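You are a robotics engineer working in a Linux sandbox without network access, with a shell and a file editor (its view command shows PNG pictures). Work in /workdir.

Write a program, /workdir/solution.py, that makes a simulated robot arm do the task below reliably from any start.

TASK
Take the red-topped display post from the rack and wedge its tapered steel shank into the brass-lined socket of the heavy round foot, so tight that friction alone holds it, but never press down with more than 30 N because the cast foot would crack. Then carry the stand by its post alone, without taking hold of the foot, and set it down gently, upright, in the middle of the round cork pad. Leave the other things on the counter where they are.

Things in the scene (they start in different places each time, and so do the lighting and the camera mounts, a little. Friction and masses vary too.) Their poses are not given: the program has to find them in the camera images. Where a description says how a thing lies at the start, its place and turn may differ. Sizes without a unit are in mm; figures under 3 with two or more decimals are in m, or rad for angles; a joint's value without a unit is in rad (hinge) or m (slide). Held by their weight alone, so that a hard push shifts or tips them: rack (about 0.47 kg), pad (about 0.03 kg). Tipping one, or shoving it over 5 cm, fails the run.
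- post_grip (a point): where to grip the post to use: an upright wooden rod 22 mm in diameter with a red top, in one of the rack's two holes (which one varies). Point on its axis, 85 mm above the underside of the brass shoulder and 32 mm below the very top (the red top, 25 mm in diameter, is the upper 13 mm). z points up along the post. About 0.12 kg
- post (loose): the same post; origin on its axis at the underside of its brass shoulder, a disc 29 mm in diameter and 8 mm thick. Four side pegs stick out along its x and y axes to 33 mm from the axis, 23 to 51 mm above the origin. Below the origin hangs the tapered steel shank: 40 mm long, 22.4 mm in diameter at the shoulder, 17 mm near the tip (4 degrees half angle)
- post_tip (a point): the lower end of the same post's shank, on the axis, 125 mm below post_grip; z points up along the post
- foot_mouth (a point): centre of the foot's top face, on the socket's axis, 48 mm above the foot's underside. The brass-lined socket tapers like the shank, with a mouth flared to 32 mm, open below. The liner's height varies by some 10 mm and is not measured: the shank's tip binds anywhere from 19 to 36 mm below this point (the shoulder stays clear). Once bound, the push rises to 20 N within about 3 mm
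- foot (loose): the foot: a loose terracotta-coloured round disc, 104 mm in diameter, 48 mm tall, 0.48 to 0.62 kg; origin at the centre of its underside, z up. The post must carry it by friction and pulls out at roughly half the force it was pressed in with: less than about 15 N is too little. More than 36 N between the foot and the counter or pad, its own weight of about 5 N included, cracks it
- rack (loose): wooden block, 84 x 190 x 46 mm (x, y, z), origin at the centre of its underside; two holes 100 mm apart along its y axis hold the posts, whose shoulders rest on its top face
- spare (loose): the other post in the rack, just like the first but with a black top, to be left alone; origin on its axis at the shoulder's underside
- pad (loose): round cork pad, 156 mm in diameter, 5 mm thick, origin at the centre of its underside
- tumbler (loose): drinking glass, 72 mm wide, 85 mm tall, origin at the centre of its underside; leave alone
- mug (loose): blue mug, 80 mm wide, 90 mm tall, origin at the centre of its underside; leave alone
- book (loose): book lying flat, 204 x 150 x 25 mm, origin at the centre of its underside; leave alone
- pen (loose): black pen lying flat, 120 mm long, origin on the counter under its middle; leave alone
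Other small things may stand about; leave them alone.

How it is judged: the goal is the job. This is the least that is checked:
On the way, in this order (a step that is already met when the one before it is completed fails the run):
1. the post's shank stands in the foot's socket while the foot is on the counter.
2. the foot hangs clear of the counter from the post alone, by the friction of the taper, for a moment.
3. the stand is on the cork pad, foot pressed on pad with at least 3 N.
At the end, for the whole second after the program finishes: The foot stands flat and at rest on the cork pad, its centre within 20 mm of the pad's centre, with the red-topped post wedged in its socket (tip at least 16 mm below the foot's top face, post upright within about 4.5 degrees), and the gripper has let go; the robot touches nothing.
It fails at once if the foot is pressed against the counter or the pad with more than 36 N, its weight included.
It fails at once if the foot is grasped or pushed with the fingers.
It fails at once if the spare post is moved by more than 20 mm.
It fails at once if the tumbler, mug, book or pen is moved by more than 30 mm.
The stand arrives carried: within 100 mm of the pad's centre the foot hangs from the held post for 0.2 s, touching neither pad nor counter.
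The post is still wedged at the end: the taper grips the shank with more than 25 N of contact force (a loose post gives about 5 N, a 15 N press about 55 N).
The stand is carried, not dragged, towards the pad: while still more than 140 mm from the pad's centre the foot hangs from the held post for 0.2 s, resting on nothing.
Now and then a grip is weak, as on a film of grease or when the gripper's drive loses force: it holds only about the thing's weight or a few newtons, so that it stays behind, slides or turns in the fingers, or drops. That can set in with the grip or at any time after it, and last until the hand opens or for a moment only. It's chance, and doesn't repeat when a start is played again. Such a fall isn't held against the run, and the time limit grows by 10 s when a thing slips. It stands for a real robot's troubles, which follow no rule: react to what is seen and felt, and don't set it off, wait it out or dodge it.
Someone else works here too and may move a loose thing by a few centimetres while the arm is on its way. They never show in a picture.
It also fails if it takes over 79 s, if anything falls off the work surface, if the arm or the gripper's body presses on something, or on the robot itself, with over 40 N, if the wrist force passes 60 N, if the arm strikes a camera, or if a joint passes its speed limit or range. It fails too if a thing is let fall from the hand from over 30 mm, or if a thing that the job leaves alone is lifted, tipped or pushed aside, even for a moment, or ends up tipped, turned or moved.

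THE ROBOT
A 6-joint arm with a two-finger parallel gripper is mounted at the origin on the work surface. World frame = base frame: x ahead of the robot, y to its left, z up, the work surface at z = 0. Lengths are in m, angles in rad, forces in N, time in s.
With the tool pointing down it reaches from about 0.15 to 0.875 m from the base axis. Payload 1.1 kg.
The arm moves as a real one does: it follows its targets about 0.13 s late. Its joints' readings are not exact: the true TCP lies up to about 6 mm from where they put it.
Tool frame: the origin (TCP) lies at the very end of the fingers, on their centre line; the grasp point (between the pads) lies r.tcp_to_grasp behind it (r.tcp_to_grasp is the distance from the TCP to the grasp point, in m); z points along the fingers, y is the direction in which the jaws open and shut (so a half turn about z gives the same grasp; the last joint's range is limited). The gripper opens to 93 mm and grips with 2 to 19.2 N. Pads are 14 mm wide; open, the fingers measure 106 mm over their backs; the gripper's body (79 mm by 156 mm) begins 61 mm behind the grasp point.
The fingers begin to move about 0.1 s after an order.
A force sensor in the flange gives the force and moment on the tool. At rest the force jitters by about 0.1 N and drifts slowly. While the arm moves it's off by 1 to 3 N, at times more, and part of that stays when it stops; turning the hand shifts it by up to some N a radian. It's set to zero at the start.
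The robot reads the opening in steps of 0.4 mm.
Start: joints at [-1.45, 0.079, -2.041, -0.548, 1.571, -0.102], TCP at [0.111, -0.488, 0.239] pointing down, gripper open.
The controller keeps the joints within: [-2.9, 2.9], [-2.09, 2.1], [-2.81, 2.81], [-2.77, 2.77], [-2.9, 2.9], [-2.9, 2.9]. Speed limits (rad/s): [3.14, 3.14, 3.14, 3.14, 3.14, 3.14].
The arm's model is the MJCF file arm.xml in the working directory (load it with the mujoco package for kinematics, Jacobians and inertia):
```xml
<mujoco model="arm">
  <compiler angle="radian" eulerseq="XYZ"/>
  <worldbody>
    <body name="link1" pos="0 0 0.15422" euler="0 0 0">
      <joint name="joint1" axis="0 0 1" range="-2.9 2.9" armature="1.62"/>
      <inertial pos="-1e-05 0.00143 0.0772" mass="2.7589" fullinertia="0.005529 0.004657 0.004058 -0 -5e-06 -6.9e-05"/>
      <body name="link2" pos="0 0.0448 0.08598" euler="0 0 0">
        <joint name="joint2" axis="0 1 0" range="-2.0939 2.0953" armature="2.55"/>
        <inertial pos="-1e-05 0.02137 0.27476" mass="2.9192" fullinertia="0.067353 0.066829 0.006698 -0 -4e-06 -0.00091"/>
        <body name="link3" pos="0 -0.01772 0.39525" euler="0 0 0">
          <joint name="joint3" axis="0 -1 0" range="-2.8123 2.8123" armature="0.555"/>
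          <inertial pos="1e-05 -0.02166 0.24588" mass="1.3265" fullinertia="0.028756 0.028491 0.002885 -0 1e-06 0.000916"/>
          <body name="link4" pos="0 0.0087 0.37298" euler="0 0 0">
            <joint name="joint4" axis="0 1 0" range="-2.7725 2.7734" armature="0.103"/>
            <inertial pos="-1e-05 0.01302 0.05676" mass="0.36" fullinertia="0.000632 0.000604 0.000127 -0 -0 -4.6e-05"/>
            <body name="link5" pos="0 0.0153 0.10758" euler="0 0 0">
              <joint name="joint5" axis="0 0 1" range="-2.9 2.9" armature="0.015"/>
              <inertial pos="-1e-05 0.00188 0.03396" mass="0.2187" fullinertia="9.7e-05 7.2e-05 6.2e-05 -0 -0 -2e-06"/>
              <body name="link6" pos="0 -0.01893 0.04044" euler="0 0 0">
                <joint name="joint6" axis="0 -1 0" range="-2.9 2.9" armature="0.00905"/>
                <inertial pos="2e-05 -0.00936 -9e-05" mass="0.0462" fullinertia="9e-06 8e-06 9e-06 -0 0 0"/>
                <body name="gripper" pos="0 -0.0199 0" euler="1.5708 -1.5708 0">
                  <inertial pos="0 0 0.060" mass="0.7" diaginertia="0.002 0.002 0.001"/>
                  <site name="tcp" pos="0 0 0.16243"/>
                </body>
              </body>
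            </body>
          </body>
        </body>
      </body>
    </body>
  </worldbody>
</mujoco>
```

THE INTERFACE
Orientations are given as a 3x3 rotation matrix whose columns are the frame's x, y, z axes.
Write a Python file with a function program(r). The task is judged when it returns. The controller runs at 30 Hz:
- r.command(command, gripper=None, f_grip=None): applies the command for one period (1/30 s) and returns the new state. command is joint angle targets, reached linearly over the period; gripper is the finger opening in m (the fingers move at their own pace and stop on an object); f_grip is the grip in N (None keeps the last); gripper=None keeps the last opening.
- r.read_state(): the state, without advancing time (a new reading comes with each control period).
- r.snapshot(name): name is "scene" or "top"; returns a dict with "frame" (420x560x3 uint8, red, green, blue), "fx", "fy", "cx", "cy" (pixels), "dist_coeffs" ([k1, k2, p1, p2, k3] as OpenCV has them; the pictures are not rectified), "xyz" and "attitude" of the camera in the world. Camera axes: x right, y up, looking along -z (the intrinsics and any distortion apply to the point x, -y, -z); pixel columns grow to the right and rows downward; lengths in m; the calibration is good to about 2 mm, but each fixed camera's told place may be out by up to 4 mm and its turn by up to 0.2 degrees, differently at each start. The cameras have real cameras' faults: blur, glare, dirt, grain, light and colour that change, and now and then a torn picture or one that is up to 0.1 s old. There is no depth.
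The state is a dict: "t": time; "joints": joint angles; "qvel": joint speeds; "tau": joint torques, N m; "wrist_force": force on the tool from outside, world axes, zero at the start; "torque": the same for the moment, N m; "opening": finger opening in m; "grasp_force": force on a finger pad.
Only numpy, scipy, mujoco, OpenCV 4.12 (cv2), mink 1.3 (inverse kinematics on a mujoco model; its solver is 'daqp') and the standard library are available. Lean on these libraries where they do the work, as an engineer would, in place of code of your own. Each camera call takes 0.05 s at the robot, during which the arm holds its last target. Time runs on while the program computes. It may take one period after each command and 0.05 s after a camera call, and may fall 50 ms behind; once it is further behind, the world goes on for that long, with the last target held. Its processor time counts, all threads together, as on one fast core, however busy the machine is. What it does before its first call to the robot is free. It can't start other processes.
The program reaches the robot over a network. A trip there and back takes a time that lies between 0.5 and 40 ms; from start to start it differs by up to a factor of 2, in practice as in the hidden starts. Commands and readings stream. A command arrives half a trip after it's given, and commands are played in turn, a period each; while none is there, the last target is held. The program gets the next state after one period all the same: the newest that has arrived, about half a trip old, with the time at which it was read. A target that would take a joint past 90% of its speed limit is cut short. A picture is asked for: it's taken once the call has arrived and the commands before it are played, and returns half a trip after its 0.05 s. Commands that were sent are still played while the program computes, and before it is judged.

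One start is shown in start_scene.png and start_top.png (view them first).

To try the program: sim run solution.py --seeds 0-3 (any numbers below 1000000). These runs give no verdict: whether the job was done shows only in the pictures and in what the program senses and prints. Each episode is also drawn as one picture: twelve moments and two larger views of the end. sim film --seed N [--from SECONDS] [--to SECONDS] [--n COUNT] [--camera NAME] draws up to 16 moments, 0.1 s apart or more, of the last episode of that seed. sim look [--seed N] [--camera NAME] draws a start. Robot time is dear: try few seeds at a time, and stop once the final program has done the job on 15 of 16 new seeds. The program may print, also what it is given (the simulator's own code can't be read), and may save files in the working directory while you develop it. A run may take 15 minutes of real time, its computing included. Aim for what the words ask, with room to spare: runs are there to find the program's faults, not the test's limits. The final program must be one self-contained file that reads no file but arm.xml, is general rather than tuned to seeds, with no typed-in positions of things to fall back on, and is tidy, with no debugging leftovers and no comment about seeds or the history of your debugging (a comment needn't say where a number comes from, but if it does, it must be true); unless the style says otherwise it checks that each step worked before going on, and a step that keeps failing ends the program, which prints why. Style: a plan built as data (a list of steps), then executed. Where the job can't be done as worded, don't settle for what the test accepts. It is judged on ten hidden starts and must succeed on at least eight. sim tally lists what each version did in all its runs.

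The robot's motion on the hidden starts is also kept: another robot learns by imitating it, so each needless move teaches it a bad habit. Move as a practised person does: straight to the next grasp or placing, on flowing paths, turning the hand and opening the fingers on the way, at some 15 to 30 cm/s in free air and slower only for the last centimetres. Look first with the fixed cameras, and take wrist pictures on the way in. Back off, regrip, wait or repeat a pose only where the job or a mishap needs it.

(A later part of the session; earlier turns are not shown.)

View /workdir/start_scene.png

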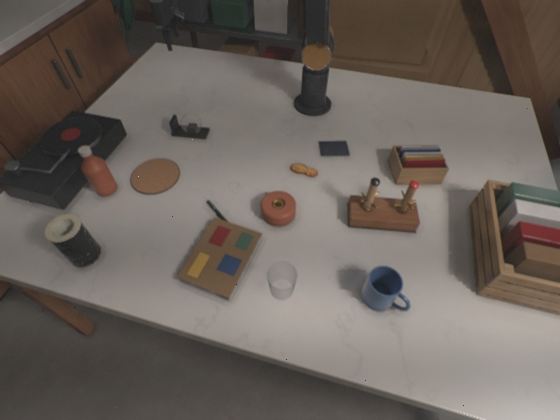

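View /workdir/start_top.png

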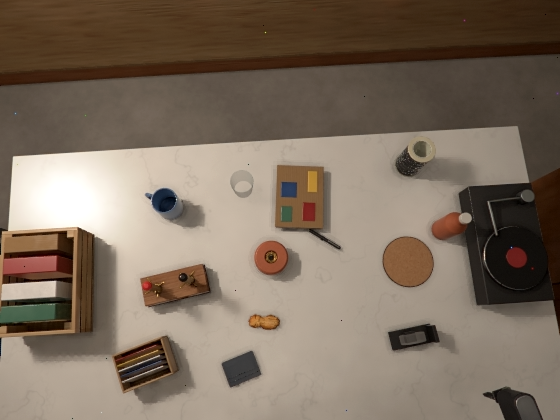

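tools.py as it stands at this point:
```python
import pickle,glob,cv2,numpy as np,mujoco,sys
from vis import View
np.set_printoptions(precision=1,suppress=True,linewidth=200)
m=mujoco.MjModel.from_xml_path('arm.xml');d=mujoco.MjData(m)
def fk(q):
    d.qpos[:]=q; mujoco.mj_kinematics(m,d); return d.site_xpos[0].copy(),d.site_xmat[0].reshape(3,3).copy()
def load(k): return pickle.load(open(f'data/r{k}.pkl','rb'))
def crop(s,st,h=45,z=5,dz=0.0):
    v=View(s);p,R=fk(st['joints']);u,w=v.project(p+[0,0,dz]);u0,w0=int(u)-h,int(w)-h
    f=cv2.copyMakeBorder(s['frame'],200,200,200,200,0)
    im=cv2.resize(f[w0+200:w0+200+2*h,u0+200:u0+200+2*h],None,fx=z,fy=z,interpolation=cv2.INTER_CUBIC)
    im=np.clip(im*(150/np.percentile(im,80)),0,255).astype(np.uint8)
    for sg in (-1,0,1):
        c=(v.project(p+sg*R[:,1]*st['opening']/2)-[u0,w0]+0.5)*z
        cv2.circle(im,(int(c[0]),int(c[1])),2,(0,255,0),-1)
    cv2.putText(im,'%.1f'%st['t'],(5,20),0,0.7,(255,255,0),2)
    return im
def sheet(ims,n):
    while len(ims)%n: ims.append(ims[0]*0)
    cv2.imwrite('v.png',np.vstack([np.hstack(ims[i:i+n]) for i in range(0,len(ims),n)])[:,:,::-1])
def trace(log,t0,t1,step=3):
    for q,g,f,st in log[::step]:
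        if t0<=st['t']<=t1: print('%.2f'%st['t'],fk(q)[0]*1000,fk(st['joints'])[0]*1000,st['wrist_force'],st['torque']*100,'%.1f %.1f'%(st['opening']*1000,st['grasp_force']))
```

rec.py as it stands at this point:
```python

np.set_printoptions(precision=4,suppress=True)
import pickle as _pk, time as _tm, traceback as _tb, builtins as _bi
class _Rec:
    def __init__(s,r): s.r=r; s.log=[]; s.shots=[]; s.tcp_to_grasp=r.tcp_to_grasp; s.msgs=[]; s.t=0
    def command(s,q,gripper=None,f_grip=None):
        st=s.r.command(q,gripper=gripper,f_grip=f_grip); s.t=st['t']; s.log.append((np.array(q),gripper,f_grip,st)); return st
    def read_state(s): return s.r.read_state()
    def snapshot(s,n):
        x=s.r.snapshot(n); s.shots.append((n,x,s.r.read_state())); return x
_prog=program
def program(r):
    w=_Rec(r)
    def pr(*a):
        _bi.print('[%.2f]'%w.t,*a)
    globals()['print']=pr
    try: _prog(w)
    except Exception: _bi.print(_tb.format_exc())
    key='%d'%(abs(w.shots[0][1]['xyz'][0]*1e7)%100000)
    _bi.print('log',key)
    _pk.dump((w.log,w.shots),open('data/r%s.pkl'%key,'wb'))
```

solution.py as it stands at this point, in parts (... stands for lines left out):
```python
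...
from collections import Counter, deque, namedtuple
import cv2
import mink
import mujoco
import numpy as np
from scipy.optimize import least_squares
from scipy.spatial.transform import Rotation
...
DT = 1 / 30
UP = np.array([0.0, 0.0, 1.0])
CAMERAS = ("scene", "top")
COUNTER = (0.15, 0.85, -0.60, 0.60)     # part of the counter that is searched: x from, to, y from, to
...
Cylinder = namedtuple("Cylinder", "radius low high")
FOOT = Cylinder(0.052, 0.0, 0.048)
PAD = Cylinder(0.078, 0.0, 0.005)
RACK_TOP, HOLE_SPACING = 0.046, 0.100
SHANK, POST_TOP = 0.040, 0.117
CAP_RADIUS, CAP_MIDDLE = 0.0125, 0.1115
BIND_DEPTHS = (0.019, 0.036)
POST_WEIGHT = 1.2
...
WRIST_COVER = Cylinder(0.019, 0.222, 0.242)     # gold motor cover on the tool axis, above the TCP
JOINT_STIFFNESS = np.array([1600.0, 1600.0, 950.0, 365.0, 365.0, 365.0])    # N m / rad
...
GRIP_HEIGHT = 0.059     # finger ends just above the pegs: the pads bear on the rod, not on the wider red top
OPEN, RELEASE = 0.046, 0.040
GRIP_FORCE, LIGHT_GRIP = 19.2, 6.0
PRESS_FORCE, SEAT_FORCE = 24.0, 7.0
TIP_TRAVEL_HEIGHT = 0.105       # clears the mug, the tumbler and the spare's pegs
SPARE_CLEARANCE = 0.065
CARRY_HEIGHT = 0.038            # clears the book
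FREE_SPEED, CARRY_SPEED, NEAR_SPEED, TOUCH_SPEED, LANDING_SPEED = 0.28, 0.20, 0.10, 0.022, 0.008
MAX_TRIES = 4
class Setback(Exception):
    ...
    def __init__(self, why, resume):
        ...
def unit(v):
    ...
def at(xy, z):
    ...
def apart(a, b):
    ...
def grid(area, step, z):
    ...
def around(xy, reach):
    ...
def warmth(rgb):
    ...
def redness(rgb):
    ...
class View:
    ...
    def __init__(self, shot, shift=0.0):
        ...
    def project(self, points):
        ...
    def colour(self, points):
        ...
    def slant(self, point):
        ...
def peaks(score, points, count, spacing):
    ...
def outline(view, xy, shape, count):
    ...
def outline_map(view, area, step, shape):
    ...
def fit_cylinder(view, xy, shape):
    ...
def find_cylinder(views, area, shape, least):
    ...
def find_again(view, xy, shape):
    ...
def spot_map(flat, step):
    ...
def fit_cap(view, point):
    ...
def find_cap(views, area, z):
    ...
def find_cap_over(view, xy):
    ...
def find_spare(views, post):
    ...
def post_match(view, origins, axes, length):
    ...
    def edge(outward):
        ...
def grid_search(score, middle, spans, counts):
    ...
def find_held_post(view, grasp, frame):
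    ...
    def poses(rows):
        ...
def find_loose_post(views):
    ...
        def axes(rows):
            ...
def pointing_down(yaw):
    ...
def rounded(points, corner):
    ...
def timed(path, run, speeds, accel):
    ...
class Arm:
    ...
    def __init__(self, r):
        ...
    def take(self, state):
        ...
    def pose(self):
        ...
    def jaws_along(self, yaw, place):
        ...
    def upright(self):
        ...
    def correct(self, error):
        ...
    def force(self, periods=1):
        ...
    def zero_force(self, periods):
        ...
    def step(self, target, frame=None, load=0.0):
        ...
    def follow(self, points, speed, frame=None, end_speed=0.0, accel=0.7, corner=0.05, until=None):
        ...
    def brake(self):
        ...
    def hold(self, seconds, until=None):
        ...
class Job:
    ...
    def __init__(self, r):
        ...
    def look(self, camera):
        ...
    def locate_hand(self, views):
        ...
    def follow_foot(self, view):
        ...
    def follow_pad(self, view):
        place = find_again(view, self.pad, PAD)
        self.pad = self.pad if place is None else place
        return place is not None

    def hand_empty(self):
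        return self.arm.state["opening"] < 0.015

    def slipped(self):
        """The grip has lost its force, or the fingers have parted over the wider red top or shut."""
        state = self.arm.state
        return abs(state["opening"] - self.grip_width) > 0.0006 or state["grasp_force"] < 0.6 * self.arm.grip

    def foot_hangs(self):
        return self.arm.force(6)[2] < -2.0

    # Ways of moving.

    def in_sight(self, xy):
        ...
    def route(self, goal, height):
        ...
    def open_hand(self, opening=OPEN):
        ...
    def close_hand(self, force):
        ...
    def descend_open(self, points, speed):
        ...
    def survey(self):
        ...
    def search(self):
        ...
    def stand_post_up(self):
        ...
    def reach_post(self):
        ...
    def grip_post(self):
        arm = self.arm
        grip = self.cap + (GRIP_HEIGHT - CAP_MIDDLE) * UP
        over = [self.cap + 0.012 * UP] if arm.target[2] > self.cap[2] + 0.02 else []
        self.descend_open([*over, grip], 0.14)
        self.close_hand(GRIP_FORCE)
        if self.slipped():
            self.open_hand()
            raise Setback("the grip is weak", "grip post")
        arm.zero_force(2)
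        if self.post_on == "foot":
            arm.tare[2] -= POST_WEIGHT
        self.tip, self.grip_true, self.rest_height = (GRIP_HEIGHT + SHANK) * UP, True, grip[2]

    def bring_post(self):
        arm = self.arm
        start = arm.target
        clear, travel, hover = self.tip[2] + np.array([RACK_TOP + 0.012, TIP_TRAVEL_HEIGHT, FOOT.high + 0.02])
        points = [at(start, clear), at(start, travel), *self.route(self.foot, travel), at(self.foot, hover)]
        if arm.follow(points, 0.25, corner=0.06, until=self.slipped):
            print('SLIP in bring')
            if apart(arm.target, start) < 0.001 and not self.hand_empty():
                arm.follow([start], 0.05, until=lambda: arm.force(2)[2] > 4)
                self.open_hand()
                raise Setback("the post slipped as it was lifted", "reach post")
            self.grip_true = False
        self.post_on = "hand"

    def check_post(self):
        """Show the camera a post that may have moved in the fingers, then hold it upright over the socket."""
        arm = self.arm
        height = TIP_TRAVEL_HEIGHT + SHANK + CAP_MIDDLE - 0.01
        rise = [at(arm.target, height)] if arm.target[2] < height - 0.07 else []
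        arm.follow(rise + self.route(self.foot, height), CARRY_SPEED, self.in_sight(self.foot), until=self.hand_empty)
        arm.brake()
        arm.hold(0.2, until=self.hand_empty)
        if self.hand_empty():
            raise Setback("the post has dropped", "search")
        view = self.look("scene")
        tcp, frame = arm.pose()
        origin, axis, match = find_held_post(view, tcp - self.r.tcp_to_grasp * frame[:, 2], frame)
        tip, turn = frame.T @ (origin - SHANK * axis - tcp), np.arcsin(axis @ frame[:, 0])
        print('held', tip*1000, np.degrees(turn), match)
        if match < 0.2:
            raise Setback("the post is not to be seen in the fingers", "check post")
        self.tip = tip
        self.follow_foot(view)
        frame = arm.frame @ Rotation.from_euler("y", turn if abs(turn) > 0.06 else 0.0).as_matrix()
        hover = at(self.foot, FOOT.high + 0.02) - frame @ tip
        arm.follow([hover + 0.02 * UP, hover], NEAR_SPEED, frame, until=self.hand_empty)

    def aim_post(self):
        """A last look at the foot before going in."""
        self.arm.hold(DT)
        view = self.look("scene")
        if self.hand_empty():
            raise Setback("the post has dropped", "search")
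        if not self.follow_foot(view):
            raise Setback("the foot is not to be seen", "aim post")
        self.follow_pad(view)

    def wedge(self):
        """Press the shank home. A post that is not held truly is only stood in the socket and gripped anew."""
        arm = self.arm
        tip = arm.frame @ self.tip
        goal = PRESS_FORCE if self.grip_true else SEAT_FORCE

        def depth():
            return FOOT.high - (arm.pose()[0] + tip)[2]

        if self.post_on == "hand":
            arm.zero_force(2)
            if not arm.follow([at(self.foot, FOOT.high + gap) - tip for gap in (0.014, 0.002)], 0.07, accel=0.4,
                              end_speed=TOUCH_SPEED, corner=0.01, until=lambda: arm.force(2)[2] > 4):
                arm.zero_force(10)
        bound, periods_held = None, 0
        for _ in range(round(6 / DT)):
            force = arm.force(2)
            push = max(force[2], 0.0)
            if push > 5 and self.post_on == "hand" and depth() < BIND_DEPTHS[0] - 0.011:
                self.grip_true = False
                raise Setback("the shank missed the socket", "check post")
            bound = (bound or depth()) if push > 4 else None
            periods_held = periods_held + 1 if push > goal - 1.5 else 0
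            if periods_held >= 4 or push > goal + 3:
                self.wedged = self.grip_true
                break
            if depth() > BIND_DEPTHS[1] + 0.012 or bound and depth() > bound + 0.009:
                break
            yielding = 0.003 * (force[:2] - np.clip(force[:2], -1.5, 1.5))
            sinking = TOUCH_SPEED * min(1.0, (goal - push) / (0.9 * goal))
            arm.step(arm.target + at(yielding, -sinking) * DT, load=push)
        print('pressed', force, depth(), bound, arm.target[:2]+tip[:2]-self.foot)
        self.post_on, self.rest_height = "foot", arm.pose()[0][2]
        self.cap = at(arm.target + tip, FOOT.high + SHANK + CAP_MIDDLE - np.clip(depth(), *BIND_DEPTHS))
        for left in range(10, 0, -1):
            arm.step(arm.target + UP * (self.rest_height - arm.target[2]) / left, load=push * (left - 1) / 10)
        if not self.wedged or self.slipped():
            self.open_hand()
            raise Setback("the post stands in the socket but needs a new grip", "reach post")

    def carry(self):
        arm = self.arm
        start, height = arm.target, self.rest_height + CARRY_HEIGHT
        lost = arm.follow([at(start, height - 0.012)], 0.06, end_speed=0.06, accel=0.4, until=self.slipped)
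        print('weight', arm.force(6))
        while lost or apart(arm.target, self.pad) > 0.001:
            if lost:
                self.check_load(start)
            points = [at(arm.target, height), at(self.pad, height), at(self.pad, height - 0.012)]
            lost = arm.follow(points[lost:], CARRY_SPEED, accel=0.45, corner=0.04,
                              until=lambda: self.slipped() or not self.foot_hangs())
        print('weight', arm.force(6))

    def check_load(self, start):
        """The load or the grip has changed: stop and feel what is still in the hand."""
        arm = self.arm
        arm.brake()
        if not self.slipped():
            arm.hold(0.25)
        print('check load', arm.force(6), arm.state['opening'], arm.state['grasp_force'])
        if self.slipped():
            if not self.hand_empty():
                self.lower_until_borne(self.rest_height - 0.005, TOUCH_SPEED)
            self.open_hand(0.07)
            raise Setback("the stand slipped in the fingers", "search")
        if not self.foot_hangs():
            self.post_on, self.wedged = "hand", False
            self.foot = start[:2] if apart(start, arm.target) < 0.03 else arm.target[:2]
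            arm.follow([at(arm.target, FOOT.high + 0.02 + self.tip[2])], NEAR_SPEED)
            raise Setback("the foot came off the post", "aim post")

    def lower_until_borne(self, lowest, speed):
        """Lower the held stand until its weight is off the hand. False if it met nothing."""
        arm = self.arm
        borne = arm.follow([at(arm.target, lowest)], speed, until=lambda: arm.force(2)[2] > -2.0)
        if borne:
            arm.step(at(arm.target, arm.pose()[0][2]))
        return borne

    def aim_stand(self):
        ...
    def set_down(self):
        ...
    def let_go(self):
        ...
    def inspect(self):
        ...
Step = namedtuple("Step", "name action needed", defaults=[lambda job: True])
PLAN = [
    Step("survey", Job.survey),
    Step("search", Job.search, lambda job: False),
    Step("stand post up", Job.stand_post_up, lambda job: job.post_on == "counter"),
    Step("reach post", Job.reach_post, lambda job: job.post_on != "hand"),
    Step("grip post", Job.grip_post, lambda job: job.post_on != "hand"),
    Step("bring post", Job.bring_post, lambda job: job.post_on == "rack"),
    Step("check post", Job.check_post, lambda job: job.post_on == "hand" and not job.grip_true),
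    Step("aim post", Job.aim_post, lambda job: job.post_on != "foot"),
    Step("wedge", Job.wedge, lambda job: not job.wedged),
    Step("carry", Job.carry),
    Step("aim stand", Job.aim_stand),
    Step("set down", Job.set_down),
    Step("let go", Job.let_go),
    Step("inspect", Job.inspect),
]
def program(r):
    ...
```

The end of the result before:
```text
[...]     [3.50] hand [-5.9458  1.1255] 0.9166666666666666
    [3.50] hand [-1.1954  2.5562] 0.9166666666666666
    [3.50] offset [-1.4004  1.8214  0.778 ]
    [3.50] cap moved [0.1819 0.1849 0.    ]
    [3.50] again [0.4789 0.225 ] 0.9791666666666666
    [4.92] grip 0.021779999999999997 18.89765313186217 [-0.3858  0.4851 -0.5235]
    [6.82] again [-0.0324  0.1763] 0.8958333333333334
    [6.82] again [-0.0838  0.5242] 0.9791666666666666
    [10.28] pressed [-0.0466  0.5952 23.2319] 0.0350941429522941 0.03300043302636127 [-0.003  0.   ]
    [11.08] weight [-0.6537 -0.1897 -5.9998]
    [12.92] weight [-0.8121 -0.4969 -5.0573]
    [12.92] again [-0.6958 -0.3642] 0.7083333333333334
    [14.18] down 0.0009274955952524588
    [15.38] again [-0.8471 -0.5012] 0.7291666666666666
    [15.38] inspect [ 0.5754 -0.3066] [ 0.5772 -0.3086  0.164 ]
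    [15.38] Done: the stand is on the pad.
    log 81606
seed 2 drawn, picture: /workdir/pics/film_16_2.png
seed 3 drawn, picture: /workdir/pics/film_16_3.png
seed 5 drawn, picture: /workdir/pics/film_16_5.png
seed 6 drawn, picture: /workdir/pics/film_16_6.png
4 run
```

```bash
cd /workdir; sim run run.py --seeds 7-12 | grep -v -E "again|\] hand|gaps|drawn|printed"
```

```text
seed 7: ran (18.17 s, 0.22 s of it while the program computed)
  peaks (forces smoothed over 0.04 s; joint_speed as a share of its limit): {'wrist_N': 22.11, 'joint_speed': 0.3}
    [0.00] foot [0.4679 0.1144] pad [ 0.5327 -0.1656] cap [0.514  0.4419] spare [0.521  0.3421]
    [4.62] offset [-2.7604 -0.0162 -0.0377]
    [4.62] cap moved [ 1.4255  1.207  -0.    ]
    [6.00] grip 0.021779999999999997 19.739567760407226 [ 0.2634  0.0155 -0.1996]
    [11.53] pressed [ 0.4245  0.0951 23.0635] 0.030958721382393695 0.028348906935772994 [-0.0013  0.    ]
    [12.32] weight [ 0.0847  0.1519 -6.0681]
    [14.26] weight [-0.8583 -0.3914 -4.8533]
    [15.56] down 0.0004626742677748541
    [16.76] inspect [ 0.5327 -0.1656] [ 0.5333 -0.1667  0.1705]
    [16.76] Done: the stand is on the pad.
    log 22723
seed 8: ran (18.27 s, 0.18 s of it while the program computed)
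  peaks (forces smoothed over 0.04 s; joint_speed as a share of its limit): {'wrist_N': 23.56, 'joint_speed': 0.28}; upsets: ['foot was moved 16 mm at 8.1 s']
    [0.00] foot [0.4335 0.0362] pad [ 0.4808 -0.2964] cap [0.5396 0.3799] spare [0.5466 0.4797]
    [4.40] offset [-1.9667  0.4876 -0.1012]
    [4.40] cap moved [ 0.4514 -0.5858 -0.    ]
    [5.77] grip 0.021779999999999997 19.70352472340892 [ 0.0276  0.1073 -0.4894]
    [11.39] pressed [-0.9562  1.5736 23.3843] 0.03260166964099237 0.030104097749197506 [-0.0016  0.0002]
    [12.19] weight [-0.1964 -0.0498 -6.4087]
    [14.43] weight [ 0.6953 -0.4509 -5.3297]
    [15.68] down 0.0006275339364680554
    [16.88] inspect [ 0.4808 -0.2964] [ 0.4808 -0.2964  0.1705]
    [16.88] Done: the stand is on the pad.
    log 48250
seed 9: ran (17.47 s, 0.21 s of it while the program computed)
  peaks (forces smoothed over 0.04 s; joint_speed as a share of its limit): {'wrist_N': 23.47, 'joint_speed': 0.23}; upsets: ['foot was moved 22 mm at 4.8 s']
    [0.00] foot [0.4722 0.1248] pad [ 0.5546 -0.313 ] cap [0.6245 0.1339] spare [0.5903 0.2278]
    [3.88] offset [2.3568 5.4314 0.4578]
    [3.88] cap moved [-0.5635  0.4593  0.    ]
    [5.29] grip 0.021384 19.254090660633665 [-0.3846 -0.1567 -0.6631]
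    [10.12] pressed [-1.8933  0.9403 23.8994] 0.031176452240918473 0.027970787257207363 [-0.0021  0.001 ]
    [10.92] weight [ 0.1941 -0.3935 -5.6436]
    [13.62] weight [ 0.1136  0.2324 -5.1984]
    [14.85] down 0.0008457044632019239
    [16.05] inspect [ 0.5546 -0.313 ] [ 0.5563 -0.3151  0.1687]
    [16.05] Done: the stand is on the pad.
    log 90129
seed 10: ran (24.15 s, 0.31 s of it while the program computed)
  peaks (forces smoothed over 0.04 s; joint_speed as a share of its limit): {'wrist_N': 22.84, 'joint_speed': 0.25}
    [0.00] foot [0.5099 0.0682] pad [ 0.5034 -0.345 ] cap [0.6381 0.2908] spare [0.6241 0.1917]
    [4.42] offset [-3.2536  4.2117 -0.061 ]
    [4.42] cap moved [0.0417 0.6704 0.    ]
    [5.78] grip 0.021779999999999997 19.479791847697925 [-0.4127  0.2541  0.9535]
    [5.98] SLIP in bring
    [6.55] bring post: the post slipped as it was lifted
    [7.45] cap moved [-1.0538 -0.1479 -0.    ]
    [8.72] grip 0.021779999999999997 19.253620224626502 [-0.3967 -0.2862  0.6833]
    [8.86] SLIP in bring
    [9.26] bring post: the post slipped as it was lifted
    [10.16] cap moved [-1.0435 -0.132  -0.    ]
    [11.44] grip 0.021779999999999997 18.99647966522025 [-0.5286 -0.2083  0.22  ]
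    [16.95] pressed [-0.4075  1.773  23.3453] 0.03786546869525631 0.03532019337300907 [-0.0016  0.0008]
    [17.75] weight [-0.4242 -0.2309 -6.0524]
    [20.32] weight [ 0.112   0.1064 -5.2762]
    [21.60] down 0.000603406018330449
    [22.77] inspect [ 0.5034 -0.345 ] [ 0.5045 -0.3464  0.1634]
    [22.77] Done: the stand is on the pad.
    log 73883
seed 11: ran (18.9 s, 0.28 s of it while the program computed)
  peaks (forces smoothed over 0.04 s; joint_speed as a share of its limit): {'wrist_N': 22.36, 'joint_speed': 0.31}
    [0.00] foot [ 0.5902 -0.0511] pad [ 0.5121 -0.4049] cap [0.4599 0.3365] spare [0.4599 0.4365]
    [4.22] offset [-5.9738  3.4793  0.0034]
    [4.22] cap moved [0.499  1.2203 0.    ]
    [5.58] grip 0.021779999999999997 19.38786913112466 [-0.2259 -0.0157 -0.9131]
    [11.93] pressed [ 0.3686 -1.6381 23.3714] 0.03289223945663847 0.031155928588635085 [-0.0008 -0.0006]
    [12.72] weight [-0.0455 -0.3725 -6.7874]
    [15.03] weight [ 0.4175  0.0188 -5.5774]
    [16.34] down 0.00045872728173912414
    [17.51] inspect [ 0.5121 -0.4049] [ 0.5134 -0.4063  0.1667]
    [17.51] Done: the stand is on the pad.
    log 88306
seed 12: ran (17.22 s, 0.17 s of it while the program computed)
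  peaks (forces smoothed over 0.04 s; joint_speed as a share of its limit): {'wrist_N': 22.41, 'joint_speed': 0.26}
    [0.00] foot [0.6255 0.0039] pad [ 0.411  -0.1739] cap [0.5153 0.2038] spare [0.5223 0.3036]
    [3.79] offset [-2.2332  5.986   0.9247]
    [3.79] cap moved [ 1.5195 -0.1976 -0.    ]
    [5.21] grip 0.021384 19.2539457273233 [ 0.3592  0.4957 -0.6479]
    [10.51] pressed [-1.1087 -1.2873 22.9044] 0.028299900360684443 0.0256743541256311 [-0.0011  0.    ]
    [11.31] weight [-0.461   0.0541 -7.8871]
    [13.18] weight [-0.3238  0.2572 -6.6702]
    [14.60] down -0.0005759386558289725
    [15.80] inspect [ 0.411  -0.1739] [ 0.4106 -0.1732  0.1703]
    [15.80] Done: the stand is on the pad.
    log 91980
6 run
```

```bash
cd /workdir; python -c "
from tools import *
log,sh=load(73883);trace(log,5.5,6.7,1);print();trace(log,8.5,9.3,1)
ims=[crop(s,st) for n,s,st in sh[2:] if n=='scene'];sheet(ims,3)
for f in glob.glob('data/r*.pkl'):
  log,sh=pickle.load(open(f,'rb'))
  a=np.array([(l[3]['opening']*1000,l[3]['grasp_force']) for l in log if l[1]==0 and l[3]['grasp_force']>1])
  print(f,np.unique(a[:,0].round(1),return_counts=True),np.percentile(a[:,1],[0,1,100]))
"
```

```text
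5.52 [641.3 286.5 105.1] [640.8 286.4 107.2] [-0.1 -0.1 -0.3] [2.1 0.4 2.2] 45.9 0.0
5.55 [641.3 286.5 105.1] [640.8 286.4 105.9] [-1.1 -0.9 -0.6] [ 2.2 -1.5  3.7] 45.9 0.0
5.58 [641.3 286.5 105.1] [640.9 286.4 105.2] [-0.8 -0.6  0.1] [ 2.8 -0.3  3.3] 45.5 0.0
5.62 [641.3 286.5 105.1] [641.1 286.5 105.1] [-0.8 -0.8  0.3] [2.1 0.8 3.7] 41.2 0.0
5.65 [641.3 286.5 105.1] [641.3 286.5 105.1] [-0.9 -0.8  0.6] [2.9 0.2 2.8] 34.1 0.0
5.68 [641.3 286.5 105.1] [641.4 286.6 105.2] [-0.9 -0.9  0.6] [ 1.7 -1.   3.3] 25.3 0.0
5.72 [641.3 286.5 105.1] [641.4 286.5 105.2] [-2.  -1.2  1.2] [-0.4 14.6  3.9] 21.8 19.5
5.75 [641.3 286.5 105.1] [641.4 286.6 105.2] [-1.1 -1.2  1. ] [-0.4  5.9  3.7] 21.8 19.5
5.78 [641.3 286.5 105.1] [641.4 286.6 105.3] [-1.  -1.1  0.9] [-0.3  3.5  4.1] 21.8 19.5
5.82 [641.3 286.5 105.9] [641.4 286.6 105.3] [-1.3 -1.1  0.8] [0.5 3.8 3.4] 21.8 19.5
5.85 [641.3 286.5 106.8] [641.4 286.6 105.2] [-1.1 -1.2  0.5] [-0.   3.7  3.8] 21.8 19.5
5.88 [641.3 286.5 108.6] [641.4 286.5 105.3] [-1.2 -1.1  0.6] [0.6 2.4 3.6] 21.8 19.5
5.92 [641.3 286.5 111.1] [641.4 286.5 105.2] [-0.9 -1.   0.8] [1.9 0.6 3.5] 21.8 19.5
5.95 [641.3 286.5 114.6] [641.2 286.5 105.3] [-0.1 -0.7 -0.2] [  5.7 -11.    3.1] 21.8 19.5
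5.98 [641.3 286.5 118.8] [640.8 286.3 105.5] [ 0.2  0.1 -1.5] [ 15.  -20.5   3.7] 21.8 11.5
6.02 [641.3 286.5 118. ] [640.2 286.1 106.4] [ 0.2  0.2 -2. ] [ 12.7 -18.7   2.8] 21.8 9.3
6.05 [641.3 286.5 117.2] [639.8 286.  108.2] [-0.1  0.3 -2.1] [  7.6 -12.    0.3] 21.8 8.9
6.08 [641.3 286.5 115.9] [639.9 286.  110.9] [-1.  -0.6 -1.4] [ 2.2 -0.3  4. ] 21.8 8.7
6.12 [641.3 286.5 114.3] [640.4 286.2 113.5] [-0.6 -1.1 -1.5] [ 2.1 -0.5  2.4] 21.8 8.7
6.15 [641.3 286.5 112.7] [641.  286.4 115.4] [-0.1 -1.7 -0.9] [ 2.5 -2.5  3.2] 21.8 8.7
6.18 [641.3 286.5 111.1] [641.3 286.5 116. ] [-0.4 -1.  -0.4] [ 3.6 -4.8  3.8] 21.8 8.7
6.22 [641.3 286.5 109.5] [641.2 286.5 115.7] [-1.4 -0.9 -2.1] [-2.   2.7  1.8] 21.8 8.7
6.25 [641.3 286.5 107.9] [641.6 286.6 115.6] [-0.3 -0.5 -1.1] [ 1.1 -2.3  0.6] 21.8 8.7
6.28 [641.3 286.5 106.7] [641.9 286.8 114.9] [-0.3 -1.4 -1.3] [ 2.7 -2.4  3.1] 21.8 8.7
6.32 [641.3 286.5 105.9] [642.2 286.8 113.7] [ 0.5 -1.2 -1.7] [ 2.4 -2.9  4.1] 21.8 8.7
6.35 [641.3 286.5 105.1] [642.1 286.8 112.1] [ 0.1 -0.6 -1.4] [ 2.9 -0.2  2.6] 21.8 8.7
6.38 [641.3 286.5 105.1] [641.9 286.7 110.3] [-0.3 -0.7 -1.3] [2.  0.2 0.6] 21.8 8.7
6.42 [641.3 286.5 105.1] [641.7 286.6 108.5] [-0.2 -0.9 -1.7] [2.1 0.1 3.1] 21.8 8.7
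6.45 [641.3 286.5 105.1] [641.4 286.6 107.1] [-0.3 -0.7 -0.7] [1.8 0.6 2.4] 21.8 8.7
6.48 [641.3 286.5 105.1] [641.3 286.5 106.1] [-0.3 -1.2 -0.1] [2.9 3.6 3.3] 22.2 0.5
6.52 [641.3 286.5 105.1] [641.4 286.6 105.8] [-0.2 -0.9  0.4] [2.6 0.9 3.2] 26.5 0.0
6.55 [641.3 286.5 105.1] [641.6 286.6 105.8] [-0.4 -0.9  0.6] [3.5 2.  2.9] 33.7 0.0
6.58 [641.3 286.5 106. ] [641.6 286.6 105.8] [-0.3 -0.8  0.5] [2.7 1.1 3.6] 40.0 0.0
6.62 [641.3 286.5 106.8] [641.6 286.6 105.8] [-0.2 -1.   0.8] [2.9 2.7 3.2] 43.2 0.0
6.65 [641.3 286.5 108.6] [641.6 286.6 105.8] [-0.2 -1.   0.5] [2.9 2.6 3.9] 44.4 0.0
6.68 [641.3 286.5 111.3] [641.6 286.6 105.8] [ 0.  -1.   0.7] [3.2 1.4 3.9] 45.1 0.0

8.53 [641.3 286.5 105.1] [641.  286.4 105.2] [-0.6 -1.3 -0.1] [ 2.3 -0.3  4.1] 45.5 0.0
8.56 [641.3 286.5 105.1] [641.1 286.5 105.1] [-0.8 -0.9  0.2] [2.5 1.  3.4] 41.2 0.0
8.59 [641.3 286.5 105.1] [641.3 286.5 105.1] [-0.6 -0.9  0.9] [1.  1.6 4. ] 34.1 0.0
8.62 [641.3 286.5 105.1] [641.4 286.6 105.2] [-0.7 -1.   1. ] [3.5 0.4 3.9] 25.3 0.0
8.66 [641.3 286.5 105.1] [641.4 286.6 105.3] [-0.7 -1.   1.2] [3.1 0.3 3.8] 21.8 19.3
8.69 [641.3 286.5 105.1] [641.4 286.6 105.3] [-0.9 -0.7  0.9] [7.5 3.9 3.3] 21.8 19.3
8.72 [641.3 286.5 105.1] [641.4 286.6 105.2] [-0.9 -0.8  0.7] [9.2 3.6 4. ] 21.8 19.3
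8.76 [641.3 286.5 105.9] [641.4 286.5 105.2] [-1.1 -0.8  0.6] [6.7 5.1 3.8] 21.8 19.3
8.79 [641.3 286.5 106.8] [641.4 286.5 105.3] [-0.9 -0.7  0.3] [6.  3.8 4.2] 21.8 19.3
8.82 [641.3 286.5 108.6] [641.4 286.5 105.2] [-1.  -0.9  0.3] [6.2 3.9 4. ] 21.8 19.3
8.86 [641.3 286.5 111.1] [641.4 286.5 105.2] [-0.7 -0.9  0.2] [ 5.  -2.8  4.3] 21.8 8.1
8.89 [641.3 286.5 110.6] [641.2 286.4 105.2] [-1.  -0.6  0.1] [ 6.4 -6.5  5.1] 21.8 4.1
8.93 [641.3 286.5 109.7] [640.7 286.3 105.4] [-0.8 -0.6 -1.3] [3.3 2.1 3.9] 21.8 3.5
8.96 [641.3 286.5 108.1] [640.4 286.2 106.1] [-1.1 -0.9 -1.1] [2.3 1.7 3.8] 21.8 3.3
8.99 [641.3 286.5 106.5] [640.5 286.2 107. ] [-0.5 -0.5 -0.7] [ 2.7 -1.   2.5] 21.8 3.3
9.03 [641.3 286.5 105.6] [640.6 286.2 107.5] [ 0.2 -1.  -0.4] [ 3.8 -0.2  4. ] 21.8 3.3
9.06 [641.3 286.5 105.1] [640.5 286.2 107.4] [ 0.  -1.3 -1.7] [1.8 2.7 4.8] 21.8 3.3
9.09 [641.3 286.5 105.1] [640.8 286.3 107.5] [ 0.1 -1.2 -0.8] [ 3.8 -2.   5.5] 21.8 3.3
9.12 [641.3 286.5 105.1] [641.1 286.4 107.5] [-0.1 -1.3 -1.3] [ 3.9 -1.9  5. ] 21.8 3.3
9.16 [641.3 286.5 105.1] [641.3 286.5 107.1] [-0.2 -1.1 -1. ] [ 4.6 -3.   4.7] 21.8 3.3
9.19 [641.3 286.5 105.1] [641.4 286.5 106.7] [-0.4 -1.  -1. ] [ 2.1 -1.3  4.7] 22.2 0.6
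9.22 [641.3 286.5 105.1] [641.5 286.6 106.5] [-0.2 -1.3 -0.5] [ 3.6 -2.9  4.2] 26.9 0.0
9.26 [641.3 286.5 105.1] [641.6 286.6 106.4] [-0.5 -1.4 -0.4] [ 3.2 -2.1  4.6] 34.1 0.0
9.29 [641.3 286.5 106. ] [641.6 286.6 106.3] [-0.4 -1.3 -0.8] [ 2.7 -3.4  4.5] 40.0 0.0
data/r97379.pkl (array([21.4]), array([307])) [19.2 19.2 19.4]
data/r81606.pkl (array([21.8]), array([275])) [18.7 18.7 19.8]
data/r91980.pkl (array([21.4, 21.8]), array([235,  44])) [19.  19.  20.7]
data/r88306.pkl (array([21.8]), array([321])) [18.9 18.9 19.4]
data/r98615.pkl (array([21.4]), array([284])) [19.2 19.2 19.2]
data/r48250.pkl (array([21.8]), array([295])) [19.3 19.3 19.8]
data/r90129.pkl (array([21.4, 21.8]), array([277,   7])) [19.1 19.1 20.2]
data/r65759.pkl (array([21.4]), array([284])) [19.2 19.2 19.2]
data/r73883.pkl (array([21.8]), array([336])) [ 3.3  3.4 19.5]
data/r98077.pkl (array([21.4]), array([291])) [19.1 19.1 19.4]
data/r22723.pkl (array([21.8]), array([284])) [19.3 19.3 21.1]
data/r77948.pkl (array([21.8]), array([317])) [19.1 19.1 20.7]
data/r60943.pkl (array([21.4, 21.8]), array([295,   2])) [19.3 19.3 19.7]
```

```bash
cd /workdir; python - <<'E'
s=open('solution.py').read()
a=s.index("    def slipped(self)"); b=s.index("    def foot_hangs")
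s=s[:a]+'''    def slid(self):
        """The fingers have parted over the wider red top, or shut on nothing."""
        return abs(self.arm.state["opening"] - self.grip_width) > 0.0006

    def weak(self):
        return self.arm.state["grasp_force"] < 0.7 * self.arm.grip

'''+s[b:]
s=s.replace('''        if self.slipped():
            self.open_hand()
            raise Setback("the grip is weak"''','''        if self.weak():
            self.open_hand()
            raise Setback("the grip is weak"''')
a=s.index("        if arm.follow(points, 0.25, corner=0.06"); b=s.index("    def check_post")
s=s[:a]+'''
        def can_put_back():
            return apart(arm.target, start) < 0.001 and not self.hand_empty()

        if arm.follow(points, 0.25, corner=0.06, until=lambda: self.slid() or self.weak() and can_put_back()):
            print('SLIP in bring')
            if can_put_back():
                arm.follow([start], 0.04, until=lambda: arm.force(2)[2] > 4)
                self.open_hand()
                raise Setback("the grip failed as the post was lifted", "grip post")
            self.grip_true = False
        self.post_on = "hand"

'''+s[b:]
s=s.replace('''        if not self.wedged or self.slipped():''','''        if not self.wedged or self.slid() or self.weak():''')
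s=s.replace('''        goal = PRESS_FORCE if self.grip_true else SEAT_FORCE
''','''        goal = PRESS_FORCE if self.grip_true and not self.weak() else SEAT_FORCE
''').replace("self.wedged = self.grip_true","self.wedged = goal == PRESS_FORCE")
s=s.replace('''        if self.hand_empty():
            raise Setback("the post has dropped", "search")
        if not self.follow_foot''','''        if self.hand_empty():
            raise Setback("the post has dropped", "search")
        if self.slid():
            self.grip_true = False
            raise Setback("the post has slid in the fingers", "check post")
        if not self.follow_foot''')
s=s.replace("        self.tip = tip\n","        self.tip, self.grip_width = tip, arm.state[\"opening\"]\n")
a=s.index("    def carry(self)"); b=s.index("    def lower_until_borne")
s=s[:a]+'''    def carry(self):
        arm = self.arm
        start, height = arm.target, self.rest_height + CARRY_HEIGHT

        def at_start():
            return apart(arm.target, start) < 0.003

        def grip_fails():
            return self.slid() or self.weak() and at_start()

        upset = arm.follow([at(start, height - 0.012)], 0.06, end_speed=0.06, accel=0.4, until=grip_fails)
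        print('weight', arm.force(6))
        points = [at(start, height), at(self.pad, height), at(self.pad, height - 0.012)]
        while upset or arm.follow(points, CARRY_SPEED, accel=0.45, corner=0.04,
                                  until=lambda: grip_fails() or not self.foot_hangs()):
            arm.brake()
            arm.hold(0.25, until=grip_fails)
            print('check load', arm.force(6), arm.state['opening'], arm.state['grasp_force'])
            if grip_fails():
                if not self.hand_empty():
                    self.lower_until_borne(self.rest_height - 0.005, TOUCH_SPEED)
                self.open_hand(OPEN if at_start() else 0.07)
                raise Setback("the grip on the stand failed", "reach post" if at_start() else "search")
            if not self.foot_hangs():
                self.post_on, self.wedged, self.foot = "hand", False, arm.target[:2]
                arm.follow([at(arm.target, FOOT.high + 0.02 + self.tip[2])], NEAR_SPEED)
                raise Setback("the foot came off the post", "aim post")
            upset, points = False, points[-2:]
        print('weight', arm.force(6))

'''+s[b:]
open('solution.py','w').write(s)

r=open('rec.py').read()
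r=r.replace('''        st=s.r.command(q,''','''        F=globals().get('FAULT')
        if F and s.phase==F['step'] and s.fs is None:
            s.n+=1
            if s.n>=F['after']: s.fs=0; _bi.print('[%.2f] INJECT'%s.t)
        if s.fs is not None and s.fs>=0:
            if gripper or s.fs>=F.get('dur',9999): s.fs=-1
            else:
                s.fs+=1; f_grip=F.get('f',f_grip); gripper=F.get('g',gripper)
        st=s.r.command(q,''').replace("s.t=0\n","s.t=0; s.phase=None; s.n=0; s.fs=None\n")
r=r.replace("    globals()['print']=pr\n",'''    globals()['print']=pr
    def wrap(st):
        def f(job): w.phase=st.name; return st.action(job)
        return st._replace(action=f)
    PLAN[:]=[wrap(x) for x in PLAN]
''')
open('rec.py','w').write(r)
E
cat > inj.sh <<'E'
(cat solution.py rec.py; echo "FAULT=$2") > run_$1.py; sim run run_$1.py --seeds $1 | grep -v -E "again|\] hand|gaps|printed"; rm run_$1.py
E
sh inj.sh 7 "dict(step='carry',after=38,f=3.0)"; sh inj.sh 8 "dict(step='bring post',after=45,g=0.03,dur=8)"
```

```text
seed 7: ran (18.1 s, 0.14 s of it while the program computed)
  peaks (forces smoothed over 0.04 s; joint_speed as a share of its limit): {'wrist_N': 22.81, 'joint_speed': 0.3}
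    [0.00] foot [0.4679 0.1144] pad [ 0.5327 -0.1656] cap [0.514  0.4419] spare [0.521  0.3421]
    [4.54] offset [-2.6971 -0.1153 -0.0568]
    [4.54] cap moved [1.5545 1.2228 0.    ]
    [5.92] grip 0.021779999999999997 19.734159882073072 [ 0.426   0.2133 -0.2199]
    [11.48] pressed [ 0.2557  0.3297 23.1432] 0.03097906773912651 0.028364851798484497 [-0.0014  0.    ]
    [12.28] weight [ 0.2438  0.3773 -6.1469]
    [13.05] INJECT
    [14.22] weight [-0.7025 -0.4737 -5.2802]
    [15.48] down 0.0008716178635727045
    [16.68] inspect [ 0.5327 -0.1656] [ 0.5333 -0.1667  0.1702]
    [16.68] Done: the stand is on the pad.
    log 22723
seed 7 drawn, picture: /workdir/pics/film_23_7.png
1 run
seed 8: ran (33.09 s, 1.93 s of it while the program computed)
  peaks (forces smoothed over 0.04 s; joint_speed as a share of its limit): {'wrist_N': 14.76, 'joint_speed': 0.43}
    [0.00] foot [0.4335 0.0362] pad [ 0.4808 -0.2964] cap [0.5396 0.3799] spare [0.5466 0.4797]
    [4.40] offset [-1.9667  0.4876 -0.1012]
    [4.40] cap moved [ 0.4514 -0.5858 -0.    ]
    [5.77] grip 0.021779999999999997 19.70352472340892 [ 0.0276  0.1073 -0.4894]
    [7.23] INJECT
    [7.40] SLIP in bring
    [7.90] check post: the post has dropped
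    [9.43] lying [0.3189 0.365  0.082 ] [-0.9768  0.2722] 0.30830568 0.198964
    [9.43] lying [0.2941 0.4433 0.0806] [-0.396   0.5611] 0.28842524 0.19674903
    [9.43] search counter [0.3189 0.365  0.082 ] [ 0.5391 -0.7982  0.2689] [0.4335 0.0358]
    [13.60] grip 0.039599999999999996 5.655524136564054 [ 9.847   7.369  -9.0831]
    [13.63] stand post up: the fingers did not close on the post
    [15.93] lying [0.319  0.3648 0.0827] [-0.9768  0.2771] 0.32221144 0.20254874
    [15.93] lying [0.2933 0.4457 0.0798] [0.5285 0.5548] 0.29321575 0.19875188
    [15.93] lying [ 0.6811 -0.1213  0.0318] [0.1848 0.0116] 0.14250463 0.16610974
    [15.93] search counter [0.319  0.3648 0.0827] [ 0.5383 -0.7971  0.2736] [0.4336 0.0358]
    [19.68] grip 0.039203999999999996 5.661288625124143 [ 8.7704  8.1271 -7.9669]
    [19.72] stand post up: the fingers did not close on the post
    [22.02] lying [0.3184 0.3668 0.0826] [-0.9768  0.3109] 0.3104705 0.20745018
    [22.02] lying [ 0.6798 -0.1211  0.03  ] [ 0.1848 -0.0008] 0.1433536 0.16882356
    [22.02] search counter [0.3184 0.3668 0.0826] [ 0.5329 -0.789   0.3059] [0.4335 0.0358]
    [25.70] grip 0.039203999999999996 5.660908361096517 [ 9.6449  7.3272 -8.3068]
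    [25.73] stand post up: the fingers did not close on the post
    [28.03] lying [0.3187 0.3654 0.082 ] [-0.9768  0.272 ] 0.30434227 0.19528371
    [28.03] search counter [0.3187 0.3654 0.082 ] [ 0.5391 -0.7982  0.2687] [0.4336 0.0358]
    [31.73] grip 0.039599999999999996 5.629304899957788 [10.5415  7.9893 -9.531 ]
    [31.76] stand post up: the fingers did not close on the post
    [31.76] Giving up: 'stand post up' has failed 4 times.
    log 48250
seed 8 drawn, picture: /workdir/pics/film_24_8.png
1 run
```

View /workdir/pics/film_24_8.png

```bash
cd /workdir; python -c "
from tools import *
log,sh=load(22723);trace(log,13,17,3)
log,sh=load(48250)
cv2.imwrite('v.png',cv2.resize(np.hstack([sh[4][1]['frame'][60:300,200:500],sh[5][1]['frame'][170:410,50:350]]),None,fx=3,fy=3,interpolation=cv2.INTER_CUBIC)[:,:,::-1])"
```

View /workdir/v.png

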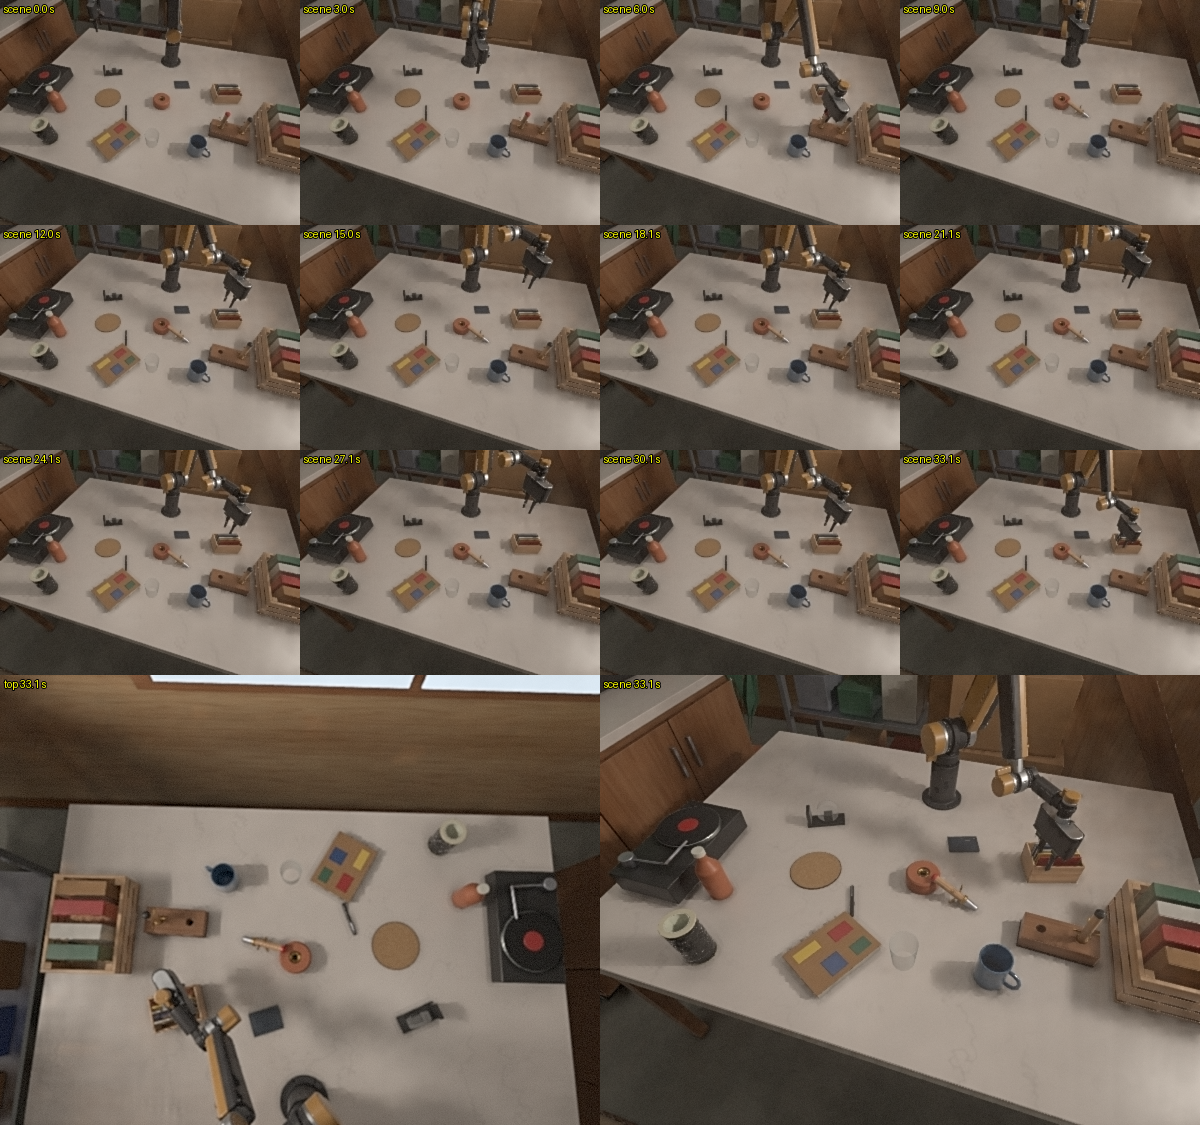

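```text
13.02 [493.1  13.2 154.1] [486.2  43.3 155.5] [ 0.9  1.2 -6.1] [3.5 0.8 0.6] 21.8 19.7
13.12 [497.7  -6.  154.1] [490.7  24.1 155.5] [-0.8  0.4 -5.5] [ 1.3 -1.3  1.1] 21.8 3.5
13.22 [502.2 -25.2 154.1] [495.2   4.8 155.4] [-0.6  0.3 -7.7] [2.8 0.3 0.7] 21.8 3.5
13.32 [506.8 -44.4 154.1] [499.7 -14.4 155.4] [ 0.9 -1.1 -8.1] [3.6 1.6 0.6] 21.8 3.5
13.42 [511.3 -63.6 154.1] [504.2 -33.6 155.4] [-0.4  0.  -6.8] [ 2.7 -0.4  0.7] 21.8 3.5
13.52 [515.9 -82.8 154.1] [508.7 -52.9 155.4] [-1.1  0.1 -7.1] [ 3.2  2.  -0.2] 21.8 3.5
13.62 [ 520.4 -102.1  154.1] [513.2 -72.1 155.4] [-0.3  1.  -7.7] [3.4 0.2 0.9] 21.8 3.5
13.72 [ 525.  -121.3  154.1] [517.7 -91.3 155.4] [-1.2  0.1 -8.2] [3.7 2.3 0.7] 21.8 3.5
13.82 [ 529.2 -139.2  153.7] [ 522.2 -110.5  155.4] [ 0.1  0.2 -5.7] [4.2 0.2 0.7] 21.8 3.5
13.92 [ 532.4 -152.9  152. ] [ 526.7 -129.3  155.3] [ 0.4 -0.4 -7.4] [-2.8  0.8 -0.2] 21.8 3.5
14.02 [ 534.5 -161.8  148.6] [ 530.6 -145.4  154.1] [ 0.  -0.3 -6.8] [-6.5 -3.2  0.4] 21.8 3.5
14.12 [ 535.4 -165.3  144.3] [ 533.  -156.8  151. ] [-0.9  0.2 -6.2] [-9.4 -2.2  0.2] 21.8 3.5
14.22 [ 535.4 -165.5  142.1] [ 534.4 -163.1  146.6] [-1.4 -0.1 -5.7] [-9.2 -3.   0. ] 21.8 3.6
14.42 [ 535.4 -165.5  140.2] [ 535.3 -165.1  142. ] [-0.2  0.3 -6.5] [3.2 1.  0.7] 21.8 3.6
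14.52 [ 535.4 -165.5  136.4] [ 535.8 -165.3  141.6] [-0.6  0.3 -6.3] [1.4 0.5 0.7] 21.8 3.6
14.62 [ 535.4 -165.5  130.3] [ 536.6 -165.6  139.9] [-0.4  0.4 -6.6] [-0.2 -3.  -0.1] 21.8 3.6
14.72 [ 535.4 -165.5  126.6] [ 536.4 -165.5  134.7] [-0.1  0.2 -5.6] [ 1.7 -2.   0.3] 21.8 3.6
14.82 [ 535.4 -165.5  124.8] [ 535.5 -165.4  128.6] [ 0.1  0.4 -6.1] [0.7 1.9 0.2] 21.8 3.6
14.92 [ 535.4 -165.5  124. ] [ 535.3 -165.5  125.5] [ 0.3  0.3 -5.5] [ 1.2 -1.2  0.9] 21.8 3.6
15.02 [ 535.4 -165.5  123.2] [ 535.5 -165.6  124.5] [-0.  -0.1 -6.3] [1.5 0.1 0.2] 21.8 3.6
15.12 [ 535.4 -165.5  122.4] [ 535.6 -165.6  123.9] [ 0.2  0.1 -5.9] [ 1.1  0.6 -0.5] 21.8 3.6
15.22 [ 535.4 -165.5  121.6] [ 535.6 -165.6  123.1] [ 0.1  0.  -6.3] [ 1.3  0.8 -0.4] 21.8 3.6
15.32 [ 535.4 -165.5  120.8] [ 535.5 -165.6  122.2] [ 0.2 -0.1 -5.8] [ 1.4 -1.7  0.1] 21.8 3.6
15.42 [ 535.4 -165.5  120. ] [ 535.9 -165.7  122. ] [-1.1  0.4 -2.9] [ 3.  19.1 -0. ] 21.8 3.4
15.52 [ 535.4 -165.5  122. ] [ 536.3 -165.9  121.9] [-2.4  0.7  0.5] [ 2.8 38.1 -1.5] 22.2 3.2
15.62 [ 535.4 -165.5  122. ] [ 536.3 -166.   121.9] [-1.7  0.2  1.8] [-0.4 20.2 -0.9] 21.8 19.4
15.72 [ 535.4 -165.5  122. ] [ 535.9 -165.7  121.5] [-0.4 -0.2  0.2] [-0.5  0.9 -0.6] 34.8 0.0
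15.82 [ 535.4 -165.5  125.3] [ 535.7 -165.6  121.6] [-0.4  0.4  0.1] [0.4 0.2 0.1] 39.2 0.0
15.92 [ 535.4 -165.5  135. ] [ 535.1 -165.4  122.8] [-0.   0.5 -0.5] [1.3 0.3 0.2] 40.0 0.0
16.02 [ 535.4 -165.5  150.9] [ 534.9 -165.3  128.7] [-1.8  0.3 -0.4] [ 1.2  1.2 -0. ] 40.0 0.0
16.12 [ 535.4 -165.5  168.3] [ 535.1 -165.4  141.4] [-0.4  1.1 -0.2] [3.1 1.9 0.4] 40.0 0.0
16.22 [ 535.4 -165.5  185.6] [ 535.5 -165.5  158.2] [-0.7 -0.2 -1.7] [1.1 2.7 0.3] 40.0 0.0
16.32 [ 535.4 -165.5  203. ] [ 535.7 -165.6  175.8] [-0.8  0.3 -1.4] [ 1.2 -0.1  0.1] 40.0 0.0
16.42 [ 535.4 -165.5  218.9] [ 535.7 -165.6  193.2] [-0.3  0.  -0.5] [0.5 1.4 0.3] 40.0 0.0
16.52 [ 535.4 -165.5  228.6] [ 535.8 -165.6  210.3] [0.3 0.3 1. ] [1.7 0.7 0.7] 40.0 0.0
16.62 [ 535.4 -165.5  232. ] [ 535.9 -165.7  223.8] [ 0.3 -0.3 -0.7] [ 0.3  1.2 -0.6] 40.0 0.0
```

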